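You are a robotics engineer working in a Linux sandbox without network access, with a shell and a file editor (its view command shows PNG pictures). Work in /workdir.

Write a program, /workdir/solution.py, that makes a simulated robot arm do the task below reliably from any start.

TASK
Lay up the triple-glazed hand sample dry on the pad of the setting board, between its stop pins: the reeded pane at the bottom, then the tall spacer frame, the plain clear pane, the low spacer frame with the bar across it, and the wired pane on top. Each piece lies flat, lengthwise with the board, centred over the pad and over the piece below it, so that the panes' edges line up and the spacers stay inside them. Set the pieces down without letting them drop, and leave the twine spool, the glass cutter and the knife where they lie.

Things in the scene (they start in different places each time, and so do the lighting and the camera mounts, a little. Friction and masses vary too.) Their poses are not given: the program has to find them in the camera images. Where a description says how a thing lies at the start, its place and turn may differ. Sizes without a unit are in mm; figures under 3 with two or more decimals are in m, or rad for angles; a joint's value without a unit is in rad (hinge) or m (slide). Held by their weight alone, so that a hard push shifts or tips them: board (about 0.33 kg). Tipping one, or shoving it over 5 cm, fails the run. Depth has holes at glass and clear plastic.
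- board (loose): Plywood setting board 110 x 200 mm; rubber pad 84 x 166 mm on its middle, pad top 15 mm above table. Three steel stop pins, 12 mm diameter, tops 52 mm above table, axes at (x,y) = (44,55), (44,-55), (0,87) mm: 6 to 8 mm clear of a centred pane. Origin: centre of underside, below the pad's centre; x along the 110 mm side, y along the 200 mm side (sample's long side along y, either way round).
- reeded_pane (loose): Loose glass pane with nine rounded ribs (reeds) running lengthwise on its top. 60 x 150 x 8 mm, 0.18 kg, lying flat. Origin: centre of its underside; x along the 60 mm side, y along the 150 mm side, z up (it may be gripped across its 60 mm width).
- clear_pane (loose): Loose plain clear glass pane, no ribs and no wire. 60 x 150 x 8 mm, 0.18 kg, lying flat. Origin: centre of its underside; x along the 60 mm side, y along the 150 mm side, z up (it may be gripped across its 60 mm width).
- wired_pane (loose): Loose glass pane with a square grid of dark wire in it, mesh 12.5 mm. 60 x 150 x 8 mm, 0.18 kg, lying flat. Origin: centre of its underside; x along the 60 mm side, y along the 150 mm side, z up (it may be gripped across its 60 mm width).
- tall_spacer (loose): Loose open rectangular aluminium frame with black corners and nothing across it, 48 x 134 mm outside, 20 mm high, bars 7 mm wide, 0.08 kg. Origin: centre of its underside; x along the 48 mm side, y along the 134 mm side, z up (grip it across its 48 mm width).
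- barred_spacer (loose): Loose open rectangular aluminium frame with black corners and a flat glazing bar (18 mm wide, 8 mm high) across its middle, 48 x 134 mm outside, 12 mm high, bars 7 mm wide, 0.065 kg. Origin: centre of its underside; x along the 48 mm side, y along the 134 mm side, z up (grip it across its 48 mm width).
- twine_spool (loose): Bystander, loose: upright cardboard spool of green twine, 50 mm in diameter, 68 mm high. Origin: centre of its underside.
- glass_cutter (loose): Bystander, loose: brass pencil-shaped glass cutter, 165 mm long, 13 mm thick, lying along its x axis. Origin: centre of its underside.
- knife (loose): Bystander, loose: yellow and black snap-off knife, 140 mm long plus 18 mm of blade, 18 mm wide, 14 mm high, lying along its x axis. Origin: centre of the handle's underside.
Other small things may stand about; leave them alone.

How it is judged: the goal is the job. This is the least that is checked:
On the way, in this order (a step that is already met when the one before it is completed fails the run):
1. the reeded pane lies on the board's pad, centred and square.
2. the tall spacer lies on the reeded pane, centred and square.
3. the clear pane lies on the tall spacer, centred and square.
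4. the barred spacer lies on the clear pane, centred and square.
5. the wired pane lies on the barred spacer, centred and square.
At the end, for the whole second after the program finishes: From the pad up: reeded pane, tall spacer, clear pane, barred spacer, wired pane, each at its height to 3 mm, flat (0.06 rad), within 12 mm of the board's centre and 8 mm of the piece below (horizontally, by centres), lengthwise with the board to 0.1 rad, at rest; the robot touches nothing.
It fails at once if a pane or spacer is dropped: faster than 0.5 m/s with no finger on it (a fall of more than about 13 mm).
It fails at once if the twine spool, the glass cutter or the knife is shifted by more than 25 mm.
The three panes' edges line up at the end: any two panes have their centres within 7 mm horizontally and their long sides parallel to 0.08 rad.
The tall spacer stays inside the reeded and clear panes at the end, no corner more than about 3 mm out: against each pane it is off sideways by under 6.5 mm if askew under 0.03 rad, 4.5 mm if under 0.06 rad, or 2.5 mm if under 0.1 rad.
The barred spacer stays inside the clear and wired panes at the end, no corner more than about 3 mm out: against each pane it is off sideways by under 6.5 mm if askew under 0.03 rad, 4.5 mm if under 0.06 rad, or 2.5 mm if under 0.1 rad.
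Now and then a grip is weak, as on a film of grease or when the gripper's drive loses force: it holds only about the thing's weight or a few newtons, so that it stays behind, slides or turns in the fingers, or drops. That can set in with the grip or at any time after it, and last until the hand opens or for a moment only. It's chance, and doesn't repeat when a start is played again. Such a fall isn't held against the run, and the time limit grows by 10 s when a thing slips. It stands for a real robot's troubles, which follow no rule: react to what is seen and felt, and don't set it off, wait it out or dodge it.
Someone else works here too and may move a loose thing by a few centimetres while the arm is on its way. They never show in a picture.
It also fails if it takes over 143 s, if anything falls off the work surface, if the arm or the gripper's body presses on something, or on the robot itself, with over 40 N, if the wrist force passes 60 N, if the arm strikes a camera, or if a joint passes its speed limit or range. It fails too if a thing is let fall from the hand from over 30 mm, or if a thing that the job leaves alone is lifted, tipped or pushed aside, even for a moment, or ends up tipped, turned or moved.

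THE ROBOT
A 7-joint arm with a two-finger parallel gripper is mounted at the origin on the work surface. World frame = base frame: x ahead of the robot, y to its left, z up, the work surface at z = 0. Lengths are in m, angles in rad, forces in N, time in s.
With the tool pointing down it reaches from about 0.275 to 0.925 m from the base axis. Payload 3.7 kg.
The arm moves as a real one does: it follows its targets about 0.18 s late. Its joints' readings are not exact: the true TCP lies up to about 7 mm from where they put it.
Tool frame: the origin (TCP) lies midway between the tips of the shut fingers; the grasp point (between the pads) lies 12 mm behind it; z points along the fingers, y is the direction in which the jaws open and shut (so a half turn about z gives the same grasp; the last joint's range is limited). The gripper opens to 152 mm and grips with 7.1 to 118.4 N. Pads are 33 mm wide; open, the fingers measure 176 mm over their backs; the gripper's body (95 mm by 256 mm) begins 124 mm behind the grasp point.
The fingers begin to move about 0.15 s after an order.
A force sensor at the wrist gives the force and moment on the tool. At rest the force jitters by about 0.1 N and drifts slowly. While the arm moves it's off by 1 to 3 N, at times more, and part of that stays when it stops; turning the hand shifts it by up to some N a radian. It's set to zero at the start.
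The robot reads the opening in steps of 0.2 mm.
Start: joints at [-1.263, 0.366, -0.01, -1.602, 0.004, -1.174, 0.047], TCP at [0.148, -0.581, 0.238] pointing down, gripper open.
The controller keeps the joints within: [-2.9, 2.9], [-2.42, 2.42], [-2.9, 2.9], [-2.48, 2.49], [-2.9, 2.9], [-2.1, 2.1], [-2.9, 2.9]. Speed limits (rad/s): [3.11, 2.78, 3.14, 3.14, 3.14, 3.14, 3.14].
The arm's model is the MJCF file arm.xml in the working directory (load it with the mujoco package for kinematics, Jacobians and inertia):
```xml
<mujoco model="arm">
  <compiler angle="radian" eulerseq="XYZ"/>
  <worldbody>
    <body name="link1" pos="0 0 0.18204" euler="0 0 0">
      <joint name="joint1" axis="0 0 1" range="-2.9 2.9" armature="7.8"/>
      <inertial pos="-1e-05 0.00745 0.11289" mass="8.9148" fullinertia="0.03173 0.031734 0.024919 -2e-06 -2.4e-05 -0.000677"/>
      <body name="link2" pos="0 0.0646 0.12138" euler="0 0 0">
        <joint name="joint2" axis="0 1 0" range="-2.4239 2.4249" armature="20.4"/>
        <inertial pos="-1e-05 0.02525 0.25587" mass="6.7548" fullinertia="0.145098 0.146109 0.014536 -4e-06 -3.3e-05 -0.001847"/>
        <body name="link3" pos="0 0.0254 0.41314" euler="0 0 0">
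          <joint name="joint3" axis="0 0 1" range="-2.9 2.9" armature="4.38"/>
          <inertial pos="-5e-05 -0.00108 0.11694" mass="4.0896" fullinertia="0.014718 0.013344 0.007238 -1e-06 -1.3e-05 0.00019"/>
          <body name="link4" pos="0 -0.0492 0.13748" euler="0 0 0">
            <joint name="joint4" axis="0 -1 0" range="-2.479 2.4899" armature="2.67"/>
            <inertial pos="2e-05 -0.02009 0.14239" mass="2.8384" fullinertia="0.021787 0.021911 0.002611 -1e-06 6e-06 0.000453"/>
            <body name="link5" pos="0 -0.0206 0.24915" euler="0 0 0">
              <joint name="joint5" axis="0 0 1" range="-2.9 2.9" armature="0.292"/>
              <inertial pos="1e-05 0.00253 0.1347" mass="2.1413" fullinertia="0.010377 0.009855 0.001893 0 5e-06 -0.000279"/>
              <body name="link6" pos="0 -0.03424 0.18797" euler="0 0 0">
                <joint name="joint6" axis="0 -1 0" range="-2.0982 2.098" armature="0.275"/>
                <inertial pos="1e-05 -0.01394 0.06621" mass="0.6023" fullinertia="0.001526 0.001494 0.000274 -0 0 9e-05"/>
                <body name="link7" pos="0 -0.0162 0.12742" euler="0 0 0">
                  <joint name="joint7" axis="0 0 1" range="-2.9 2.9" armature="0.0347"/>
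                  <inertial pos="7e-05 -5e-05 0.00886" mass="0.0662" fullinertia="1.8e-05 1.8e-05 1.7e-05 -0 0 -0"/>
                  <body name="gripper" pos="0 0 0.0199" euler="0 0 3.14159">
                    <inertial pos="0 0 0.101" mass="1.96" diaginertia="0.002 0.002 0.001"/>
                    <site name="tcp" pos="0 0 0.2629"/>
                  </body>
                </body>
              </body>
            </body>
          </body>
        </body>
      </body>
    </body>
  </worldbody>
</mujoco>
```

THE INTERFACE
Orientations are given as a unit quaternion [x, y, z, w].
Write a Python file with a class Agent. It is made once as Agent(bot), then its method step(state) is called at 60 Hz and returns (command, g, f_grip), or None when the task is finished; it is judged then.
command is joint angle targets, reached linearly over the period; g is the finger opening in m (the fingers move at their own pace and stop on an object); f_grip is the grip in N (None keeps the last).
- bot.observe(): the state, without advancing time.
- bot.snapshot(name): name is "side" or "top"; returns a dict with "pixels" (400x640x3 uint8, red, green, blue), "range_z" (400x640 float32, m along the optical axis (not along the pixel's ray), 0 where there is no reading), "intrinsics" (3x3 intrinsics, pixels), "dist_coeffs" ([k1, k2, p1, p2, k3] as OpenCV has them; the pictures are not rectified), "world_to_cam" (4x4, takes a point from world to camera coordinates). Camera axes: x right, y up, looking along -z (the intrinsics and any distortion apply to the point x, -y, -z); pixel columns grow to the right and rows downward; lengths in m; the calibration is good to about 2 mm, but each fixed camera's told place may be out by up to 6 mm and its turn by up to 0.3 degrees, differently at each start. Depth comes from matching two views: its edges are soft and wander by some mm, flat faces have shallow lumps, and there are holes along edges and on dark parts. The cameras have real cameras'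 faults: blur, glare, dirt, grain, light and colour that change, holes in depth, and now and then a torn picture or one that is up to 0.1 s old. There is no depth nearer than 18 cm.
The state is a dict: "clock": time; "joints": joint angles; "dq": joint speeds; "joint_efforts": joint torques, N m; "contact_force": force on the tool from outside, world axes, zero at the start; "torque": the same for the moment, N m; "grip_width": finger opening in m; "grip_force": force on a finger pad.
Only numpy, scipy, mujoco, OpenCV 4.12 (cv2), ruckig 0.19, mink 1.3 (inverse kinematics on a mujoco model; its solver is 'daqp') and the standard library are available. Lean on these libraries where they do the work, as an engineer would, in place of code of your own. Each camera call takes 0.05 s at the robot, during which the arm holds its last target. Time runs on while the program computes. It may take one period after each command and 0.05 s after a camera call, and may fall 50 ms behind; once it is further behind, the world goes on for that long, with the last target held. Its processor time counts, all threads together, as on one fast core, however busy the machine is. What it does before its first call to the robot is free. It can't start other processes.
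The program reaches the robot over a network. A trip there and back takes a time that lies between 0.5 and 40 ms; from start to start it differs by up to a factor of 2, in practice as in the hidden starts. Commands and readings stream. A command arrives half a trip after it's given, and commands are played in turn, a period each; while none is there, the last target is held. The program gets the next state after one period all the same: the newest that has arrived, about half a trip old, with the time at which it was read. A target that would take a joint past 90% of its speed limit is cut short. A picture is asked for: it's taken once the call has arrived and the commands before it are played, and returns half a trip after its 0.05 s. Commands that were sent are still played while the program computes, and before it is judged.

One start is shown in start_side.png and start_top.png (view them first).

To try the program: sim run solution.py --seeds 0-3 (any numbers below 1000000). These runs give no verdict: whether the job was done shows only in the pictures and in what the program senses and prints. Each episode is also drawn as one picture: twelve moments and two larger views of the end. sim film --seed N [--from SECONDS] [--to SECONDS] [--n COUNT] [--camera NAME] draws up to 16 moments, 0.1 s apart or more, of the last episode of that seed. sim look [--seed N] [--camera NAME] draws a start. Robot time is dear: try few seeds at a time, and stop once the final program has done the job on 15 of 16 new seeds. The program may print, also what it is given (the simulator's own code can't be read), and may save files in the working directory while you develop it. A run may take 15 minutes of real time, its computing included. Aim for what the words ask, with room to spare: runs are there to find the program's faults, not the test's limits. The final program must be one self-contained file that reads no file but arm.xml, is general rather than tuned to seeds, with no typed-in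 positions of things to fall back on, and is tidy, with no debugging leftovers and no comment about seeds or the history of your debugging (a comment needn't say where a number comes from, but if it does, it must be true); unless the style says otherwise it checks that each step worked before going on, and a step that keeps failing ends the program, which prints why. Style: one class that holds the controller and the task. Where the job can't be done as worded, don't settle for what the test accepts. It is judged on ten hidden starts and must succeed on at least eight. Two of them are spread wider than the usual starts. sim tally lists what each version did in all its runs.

View /workdir/start_side.png

View /workdir/start_top.png

```bash
cd /workdir; ls -la; sim --help; sim run --help; sim look --help; sim film --help; nproc; python -V
```

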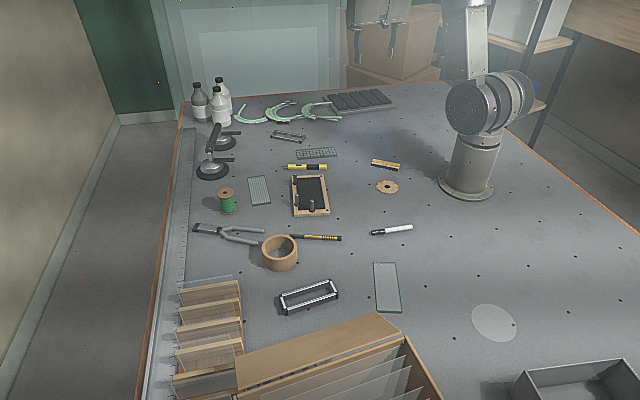

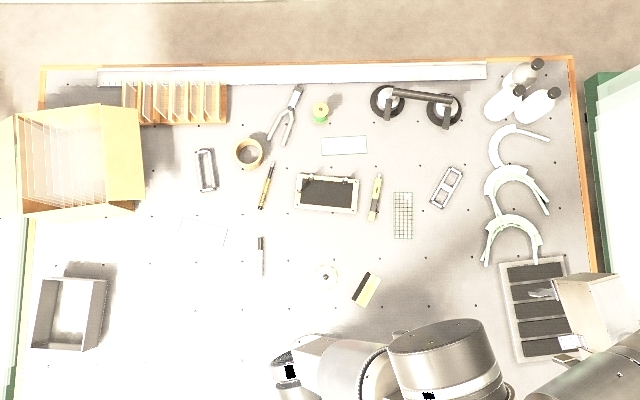

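```text
total 724
drwxr-xr-x  3 agent agent   4096 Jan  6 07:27 .
drwxr-xr-x 23 root  root    4096 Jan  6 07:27 ..
-rw-r--r--  1 agent agent   2421 Jan  1  1970 arm.xml
drwxr-xr-x  2 agent agent   4096 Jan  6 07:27 pics
-rw-r--r--  1 agent agent 419600 Jan  1  1970 start_side.png
-rw-r--r--  1 agent agent 300344 Jan  1  1970 start_top.png
usage: sim [-h] {run,look,film,tally} ...

positional arguments:
  {run,look,film,tally}

options:
  -h, --help            show this help message and exit
usage: sim run [-h] [--seeds SEEDS] [--film] program

positional arguments:
  program

options:
  -h, --help     show this help message and exit
  --seeds SEEDS
  --film
usage: sim look [-h] [--seed SEED] [--camera CAMERA]

options:
  -h, --help       show this help message and exit
  --seed SEED
  --camera CAMERA
usage: sim film [-h] [--seed SEED] [--from START] [--to STOP] [--n N]
                [--camera CAMERA]

options:
  -h, --help       show this help message and exit
  --seed SEED
  --from START
  --to STOP
  --n N
  --camera CAMERA
4
Python 3.13.15
```

```bash
cd /workdir; mkdir -p data; cat > grab.py <<'E'
import numpy as np, pickle, time, os, glob
class Agent:
    def __init__(s,bot):
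        s.bot=bot
        st=bot.observe()
        out={'st':st,'snaps':[]}
        for i in range(3):
            for n in ('top','side'):
                out['snaps'].append((n,bot.snapshot(n)))
        k=len(glob.glob('/workdir/data/g*.pkl'))
        pickle.dump(out,open('/workdir/data/g%02d.pkl'%k,'wb'))
        print(k,st)
        for n,d in out['snaps'][:2]:
            print(n,d['intrinsics'],d['dist_coeffs'],np.linalg.inv(d['world_to_cam']))
    def step(s,st): return None
E
sim run grab.py --seeds 0-1; ls data pics; sim look --seed 2; sim tally
```

```text
seed 0: ran (1.76 s)
  peaks (forces smoothed over 0.04 s; joint_speed as a share of its limit): {'wrist_N': 0.04, 'joint_speed': 0.0}
  printed:
    0 {'clock': 0.0, 'joints': array([-1.26320498,  0.36685252, -0.00999662, -1.60257756,  0.00403155,
           -1.17371602,  0.04680995]), 'dq': array([-0.00133584, -0.00057355, -0.00107816, -0.00016967,  0.00076049,
            0.00240241,  0.00019837]), 'joint_efforts': array([-8.65570725e-03, -6.62968137e+01, -2.38003125e+00,  2.14111445e+01,
           -1.15483552e+00,  1.45949297e-02,  3.69888860e-03]), 'contact_force': array([0., 0., 0.]), 'torque': array([-0.00136607, -0.00088362, -0.00205479]), 'grip_force': 0.0, 'grip_width': 0.15249000000000001}
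    top [[400.1   0.  310.3]
     [  0.  400.1 208.2]
     [  0.    0.    1. ]] [0.028 0.    0.    0.    0.   ] [[-0.00731639  0.98817319 -0.1531673   0.31403489]
     [-0.99997212 -0.00700117  0.00259728 -0.01754522]
     [ 0.00149421  0.15318204  0.98819686  1.26925894]
     [ 0.          0.          0.          1.        ]]
    side [[366.35   0.   321.98]
     [  0.   366.46 193.03]
     [  0.     0.     1.  ]] [-0.0326   0.03686 -0.00016 -0.00024 -0.01284] [[-0.9734687  -0.12387959  0.19238642  0.72657938]
     [ 0.22817562 -0.58859996  0.77555527  0.86619908]
     [ 0.01716317  0.79887667  0.60124994  0.72091598]
     [ 0.          0.          0.          1.        ]]
seed 1: ran (1.75 s)
  peaks (forces smoothed over 0.04 s; joint_speed as a share of its limit): {'wrist_N': 0.04, 'joint_speed': 0.0}
  printed:
    1 {'clock': 0.0, 'joints': array([-1.26319853,  0.36685842, -0.0100056 , -1.60258398,  0.00403337,
           -1.17369897,  0.04679722]), 'dq': array([-1.14079017e-03, -7.82071060e-05,  1.46657766e-03,  9.84206985e-04,
            9.27915027e-04,  1.38997097e-03,  5.80502312e-04]), 'joint_efforts': array([-8.12051662e-03, -6.62928313e+01, -2.37811680e+00,  2.14158850e+01,
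           -1.15128812e+00,  1.61244221e-02,  3.63653608e-03]), 'contact_force': array([0., 0., 0.]), 'torque': array([ 0.00202768, -0.00463924,  0.00137257]), 'grip_force': 0.0, 'grip_width': 0.15249000000000001}
    top [[400.1   0.  310.3]
     [  0.  400.1 208.2]
     [  0.    0.    1. ]] [0.028 0.    0.    0.    0.   ] [[-1.99349498e-02  9.86750390e-01 -1.61016352e-01  2.96528867e-01]
     [-9.99791687e-01 -2.03800108e-02 -1.11284686e-03 -6.97267488e-03]
     [-4.37961708e-03  1.60960626e-01  9.86951111e-01  1.29031834e+00]
     [ 0.00000000e+00  0.00000000e+00  0.00000000e+00  1.00000000e+00]]
    side [[366.35   0.   321.98]
     [  0.   366.46 193.03]
     [  0.     0.     1.  ]] [-0.0326   0.03686 -0.00016 -0.00024 -0.01284] [[-0.96610899 -0.17018577  0.1940882   0.72614608]
     [ 0.25751724 -0.58345714  0.77023545  0.88052799]
     [-0.01784097  0.79411244  0.60750895  0.73533432]
     [ 0.          0.          0.          1.        ]]
2 run
data:
g00.pkl
g01.pkl

pics:
picture: /workdir/pics/look_1.png
version 1, grab.py: 2 runs, on seeds 0-1; peak wrist force 0 N, highest fall 0 mm, largest shift of a thing to be left alone 0 mm
The program as it stands hasn't run.
```

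```bash
cd /workdir; sim run grab.py --seeds 2-11 | grep -E "^seed"; cat > v1.py <<'E'
import pickle,cv2,numpy as np,sys
def ortho(d,z=0,res=0.001,key='pixels',X=(0.2,0.85),Y=(-0.55,0.55),interp=cv2.INTER_CUBIC):
    xs=np.arange(X[1],X[0],-res); ys=np.arange(Y[1],Y[0],-res)
    P=np.stack(list(np.meshgrid(xs,ys,indexing='ij'))+[np.full((len(xs),len(ys)),z)],-1).reshape(-1,3)
    T=d['world_to_cam']; c=(P@T[:3,:3].T+T[:3,3])*[1,-1,-1]
    x=c[:,0]/c[:,2];y=c[:,1]/c[:,2];r=x*x+y*y;k1,k2,p1,p2,k3=d['dist_coeffs'];f=1+k1*r+k2*r*r+k3*r**3
    K=d['intrinsics'];u=K[0,0]*(x*f+2*p1*x*y+p2*(r+2*x*x))+K[0,2];v=K[1,1]*(y*f+p1*(r+2*y*y)+2*p2*x*y)+K[1,2]
    return cv2.remap(d[key],u.reshape(len(xs),-1).astype('f4'),v.reshape(len(xs),-1).astype('f4'),interp)
def height(d):
    v,u=np.mgrid[:400,:640]
    n=cv2.undistortPoints(np.stack([u,v],-1).reshape(-1,1,2).astype('f8'),d['intrinsics'],d['dist_coeffs']).reshape(400,640,2)
    z=d['range_z'];c=np.stack([n[...,0]*z,-n[...,1]*z,-z],-1);T=np.linalg.inv(d['world_to_cam'])
    h=(c@T[:3,:3].T+T[:3,3])[...,2]
    return np.where(z>0,h,np.nan).astype('f4')
def hcol(h):
    im=cv2.applyColorMap(np.clip((np.nan_to_num(h)+0.015)/0.06*255,0,255).astype('u1'),cv2.COLORMAP_JET)[...,::-1].copy();im[np.isnan(h)]=0;return im
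if __name__=='__main__':
  for k in map(int,sys.argv[1:]):
    o=pickle.load(open('data/g%02d.pkl'%k,'rb'));rows=[]
    for n,d in o['snaps'][:2]:
        d['h']=hcol(height(d))
        rows.append(np.hstack([ortho(d,res=.0012),ortho(d,key='h',res=.0012,interp=cv2.INTER_NEAREST)]))
    cv2.imwrite('pics/o%d.png'%k,np.vstack(rows)[...,::-1])
E
python v1.py 0 1 2 3 4 5 6 7 8 9 10 11
```

View /workdir/pics/o0.png

View /workdir/pics/o1.png

View /workdir/pics/o2.png

```text
seed 2: ran (1.76 s)
seed 3: ran (1.7 s)
seed 4: ran (1.76 s)
seed 5: ran (1.72 s)
seed 6: ran (1.7 s)
seed 7: ran (1.75 s)
seed 8: ran (1.77 s)
seed 9: ran (1.73 s)
seed 10: ran (1.77 s)
seed 11: ran (1.78 s)
```

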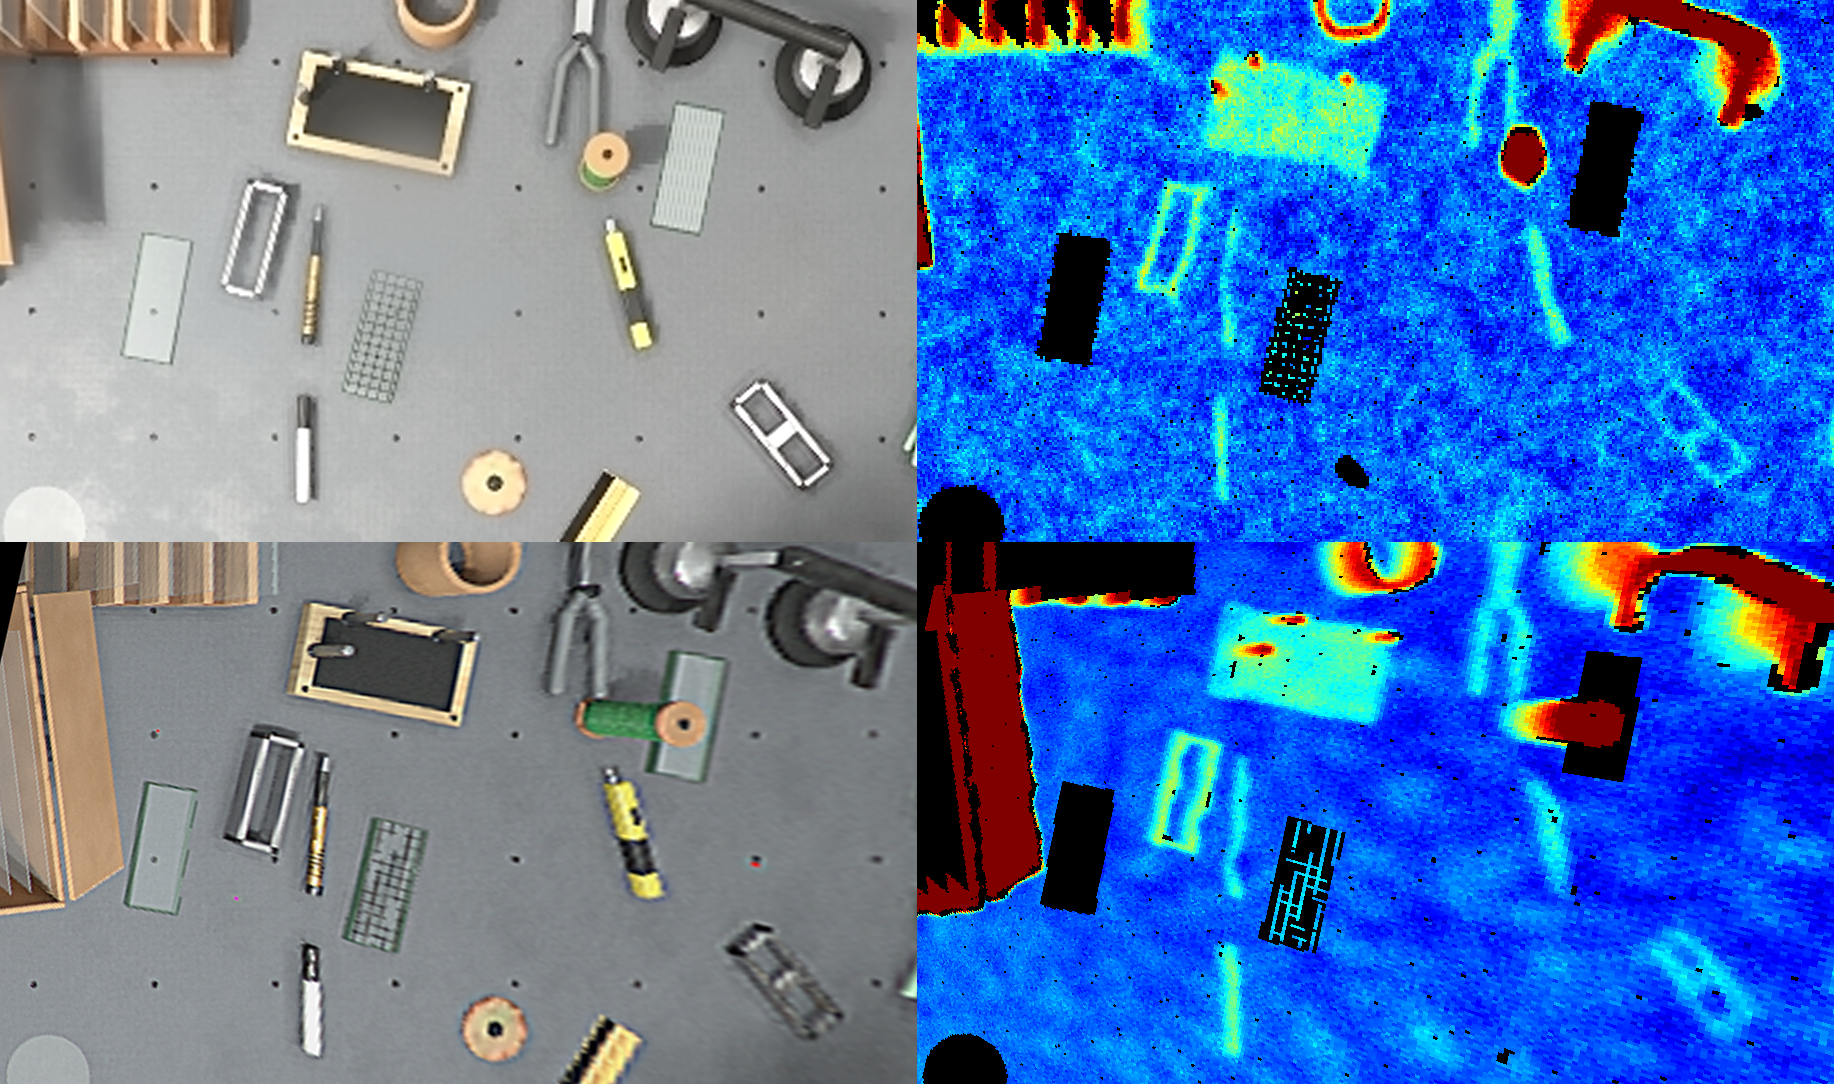

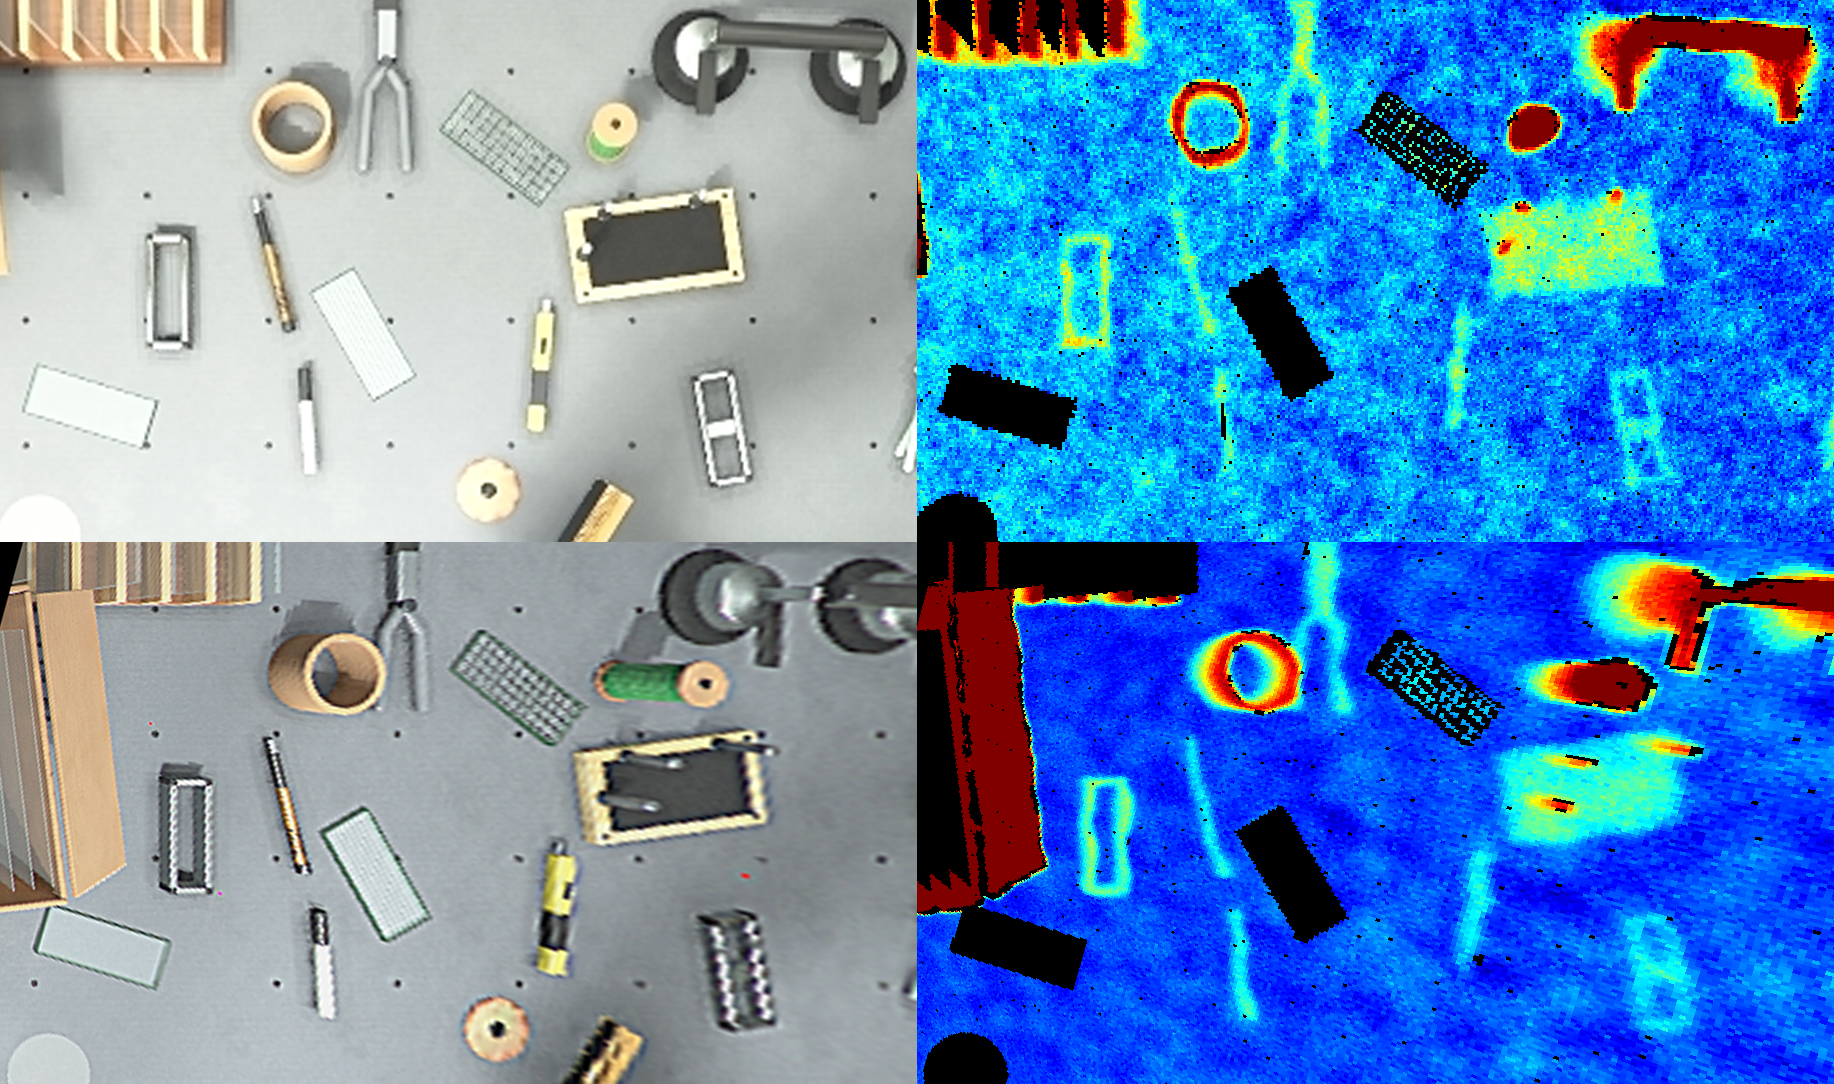

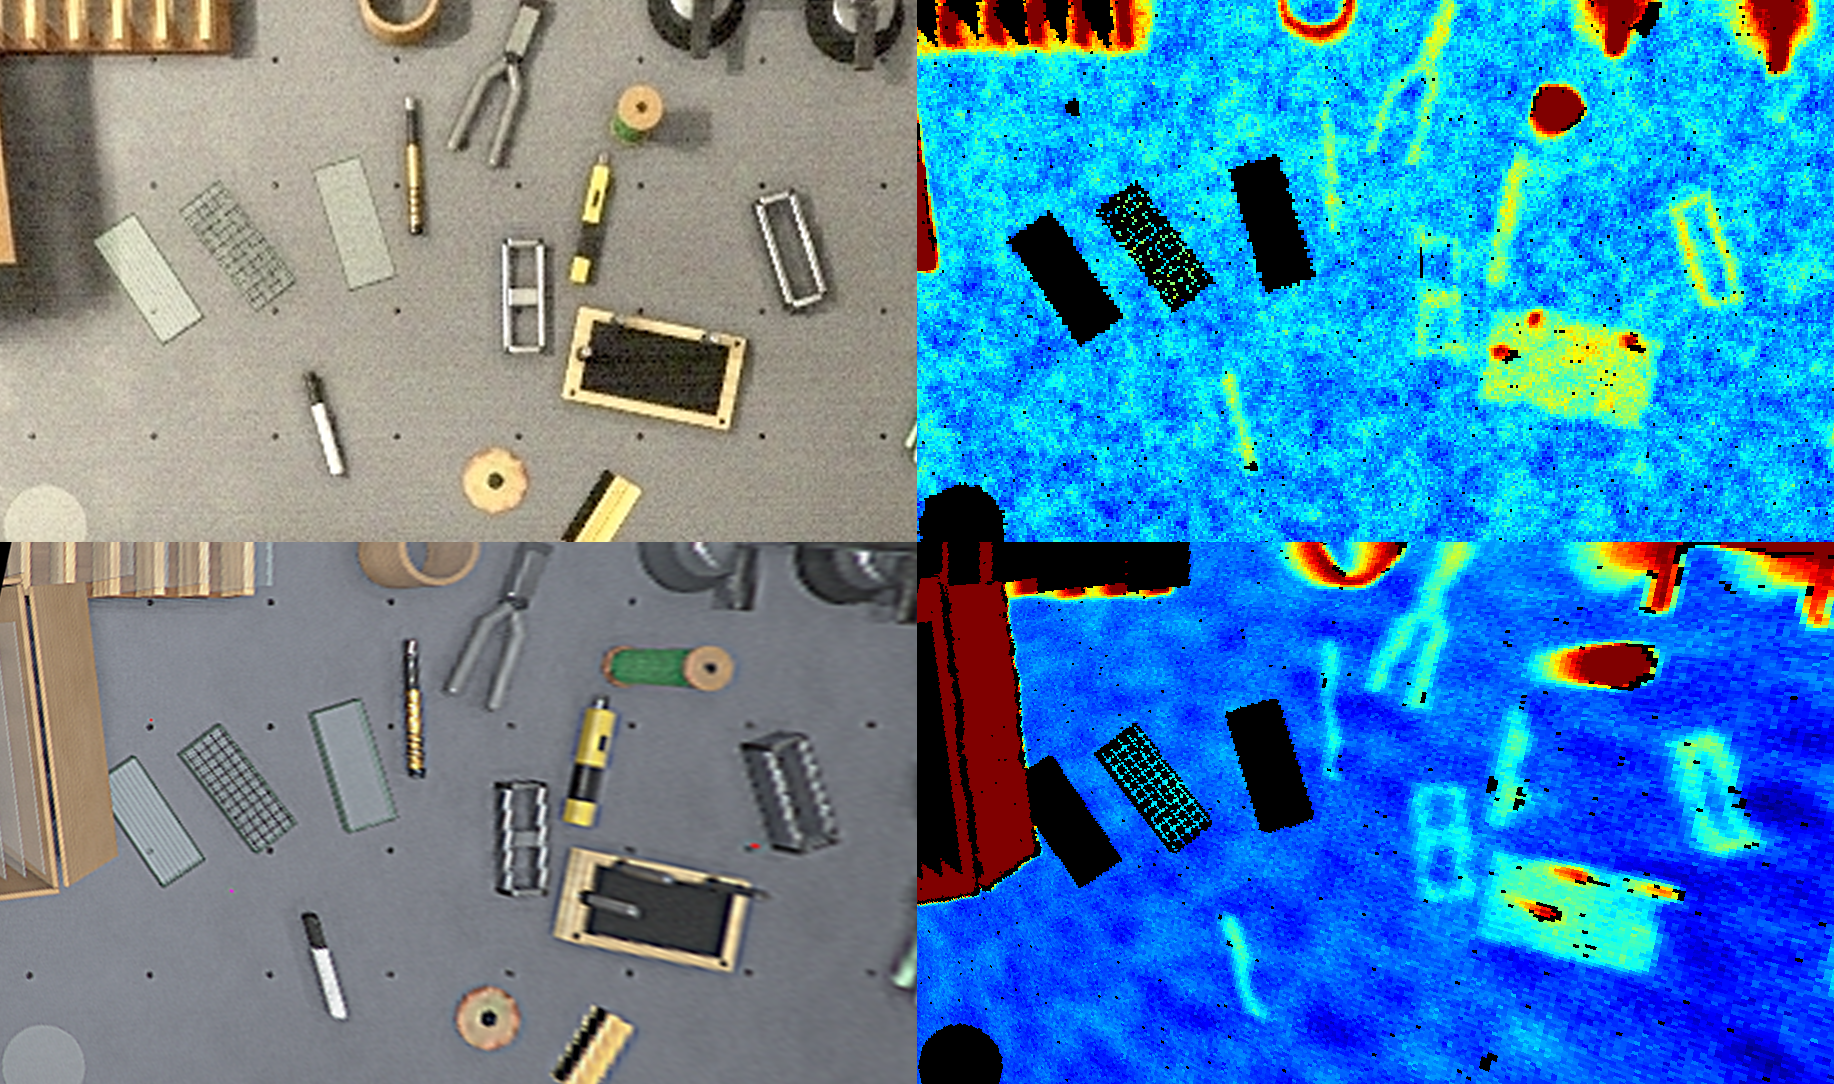

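```bash
cd /workdir; cat > v2.py <<'E'
from v1 import *
for cam in (0,1):
  ims=[]
  for k in range(3,12):
    o=pickle.load(open('data/g%02d.pkl'%k,'rb'));d=o['snaps'][cam][1]
    ims.append(ortho(d,res=.0017,X=(.15,.9)))
  cv2.imwrite('pics/all%d.png'%cam,np.vstack([np.hstack(ims[i:i+3]) for i in (0,3,6)])[...,::-1])
E
python v2.py
```

View /workdir/pics/all0.png

View /workdir/pics/all1.png

View /workdir/pics/look_1.png

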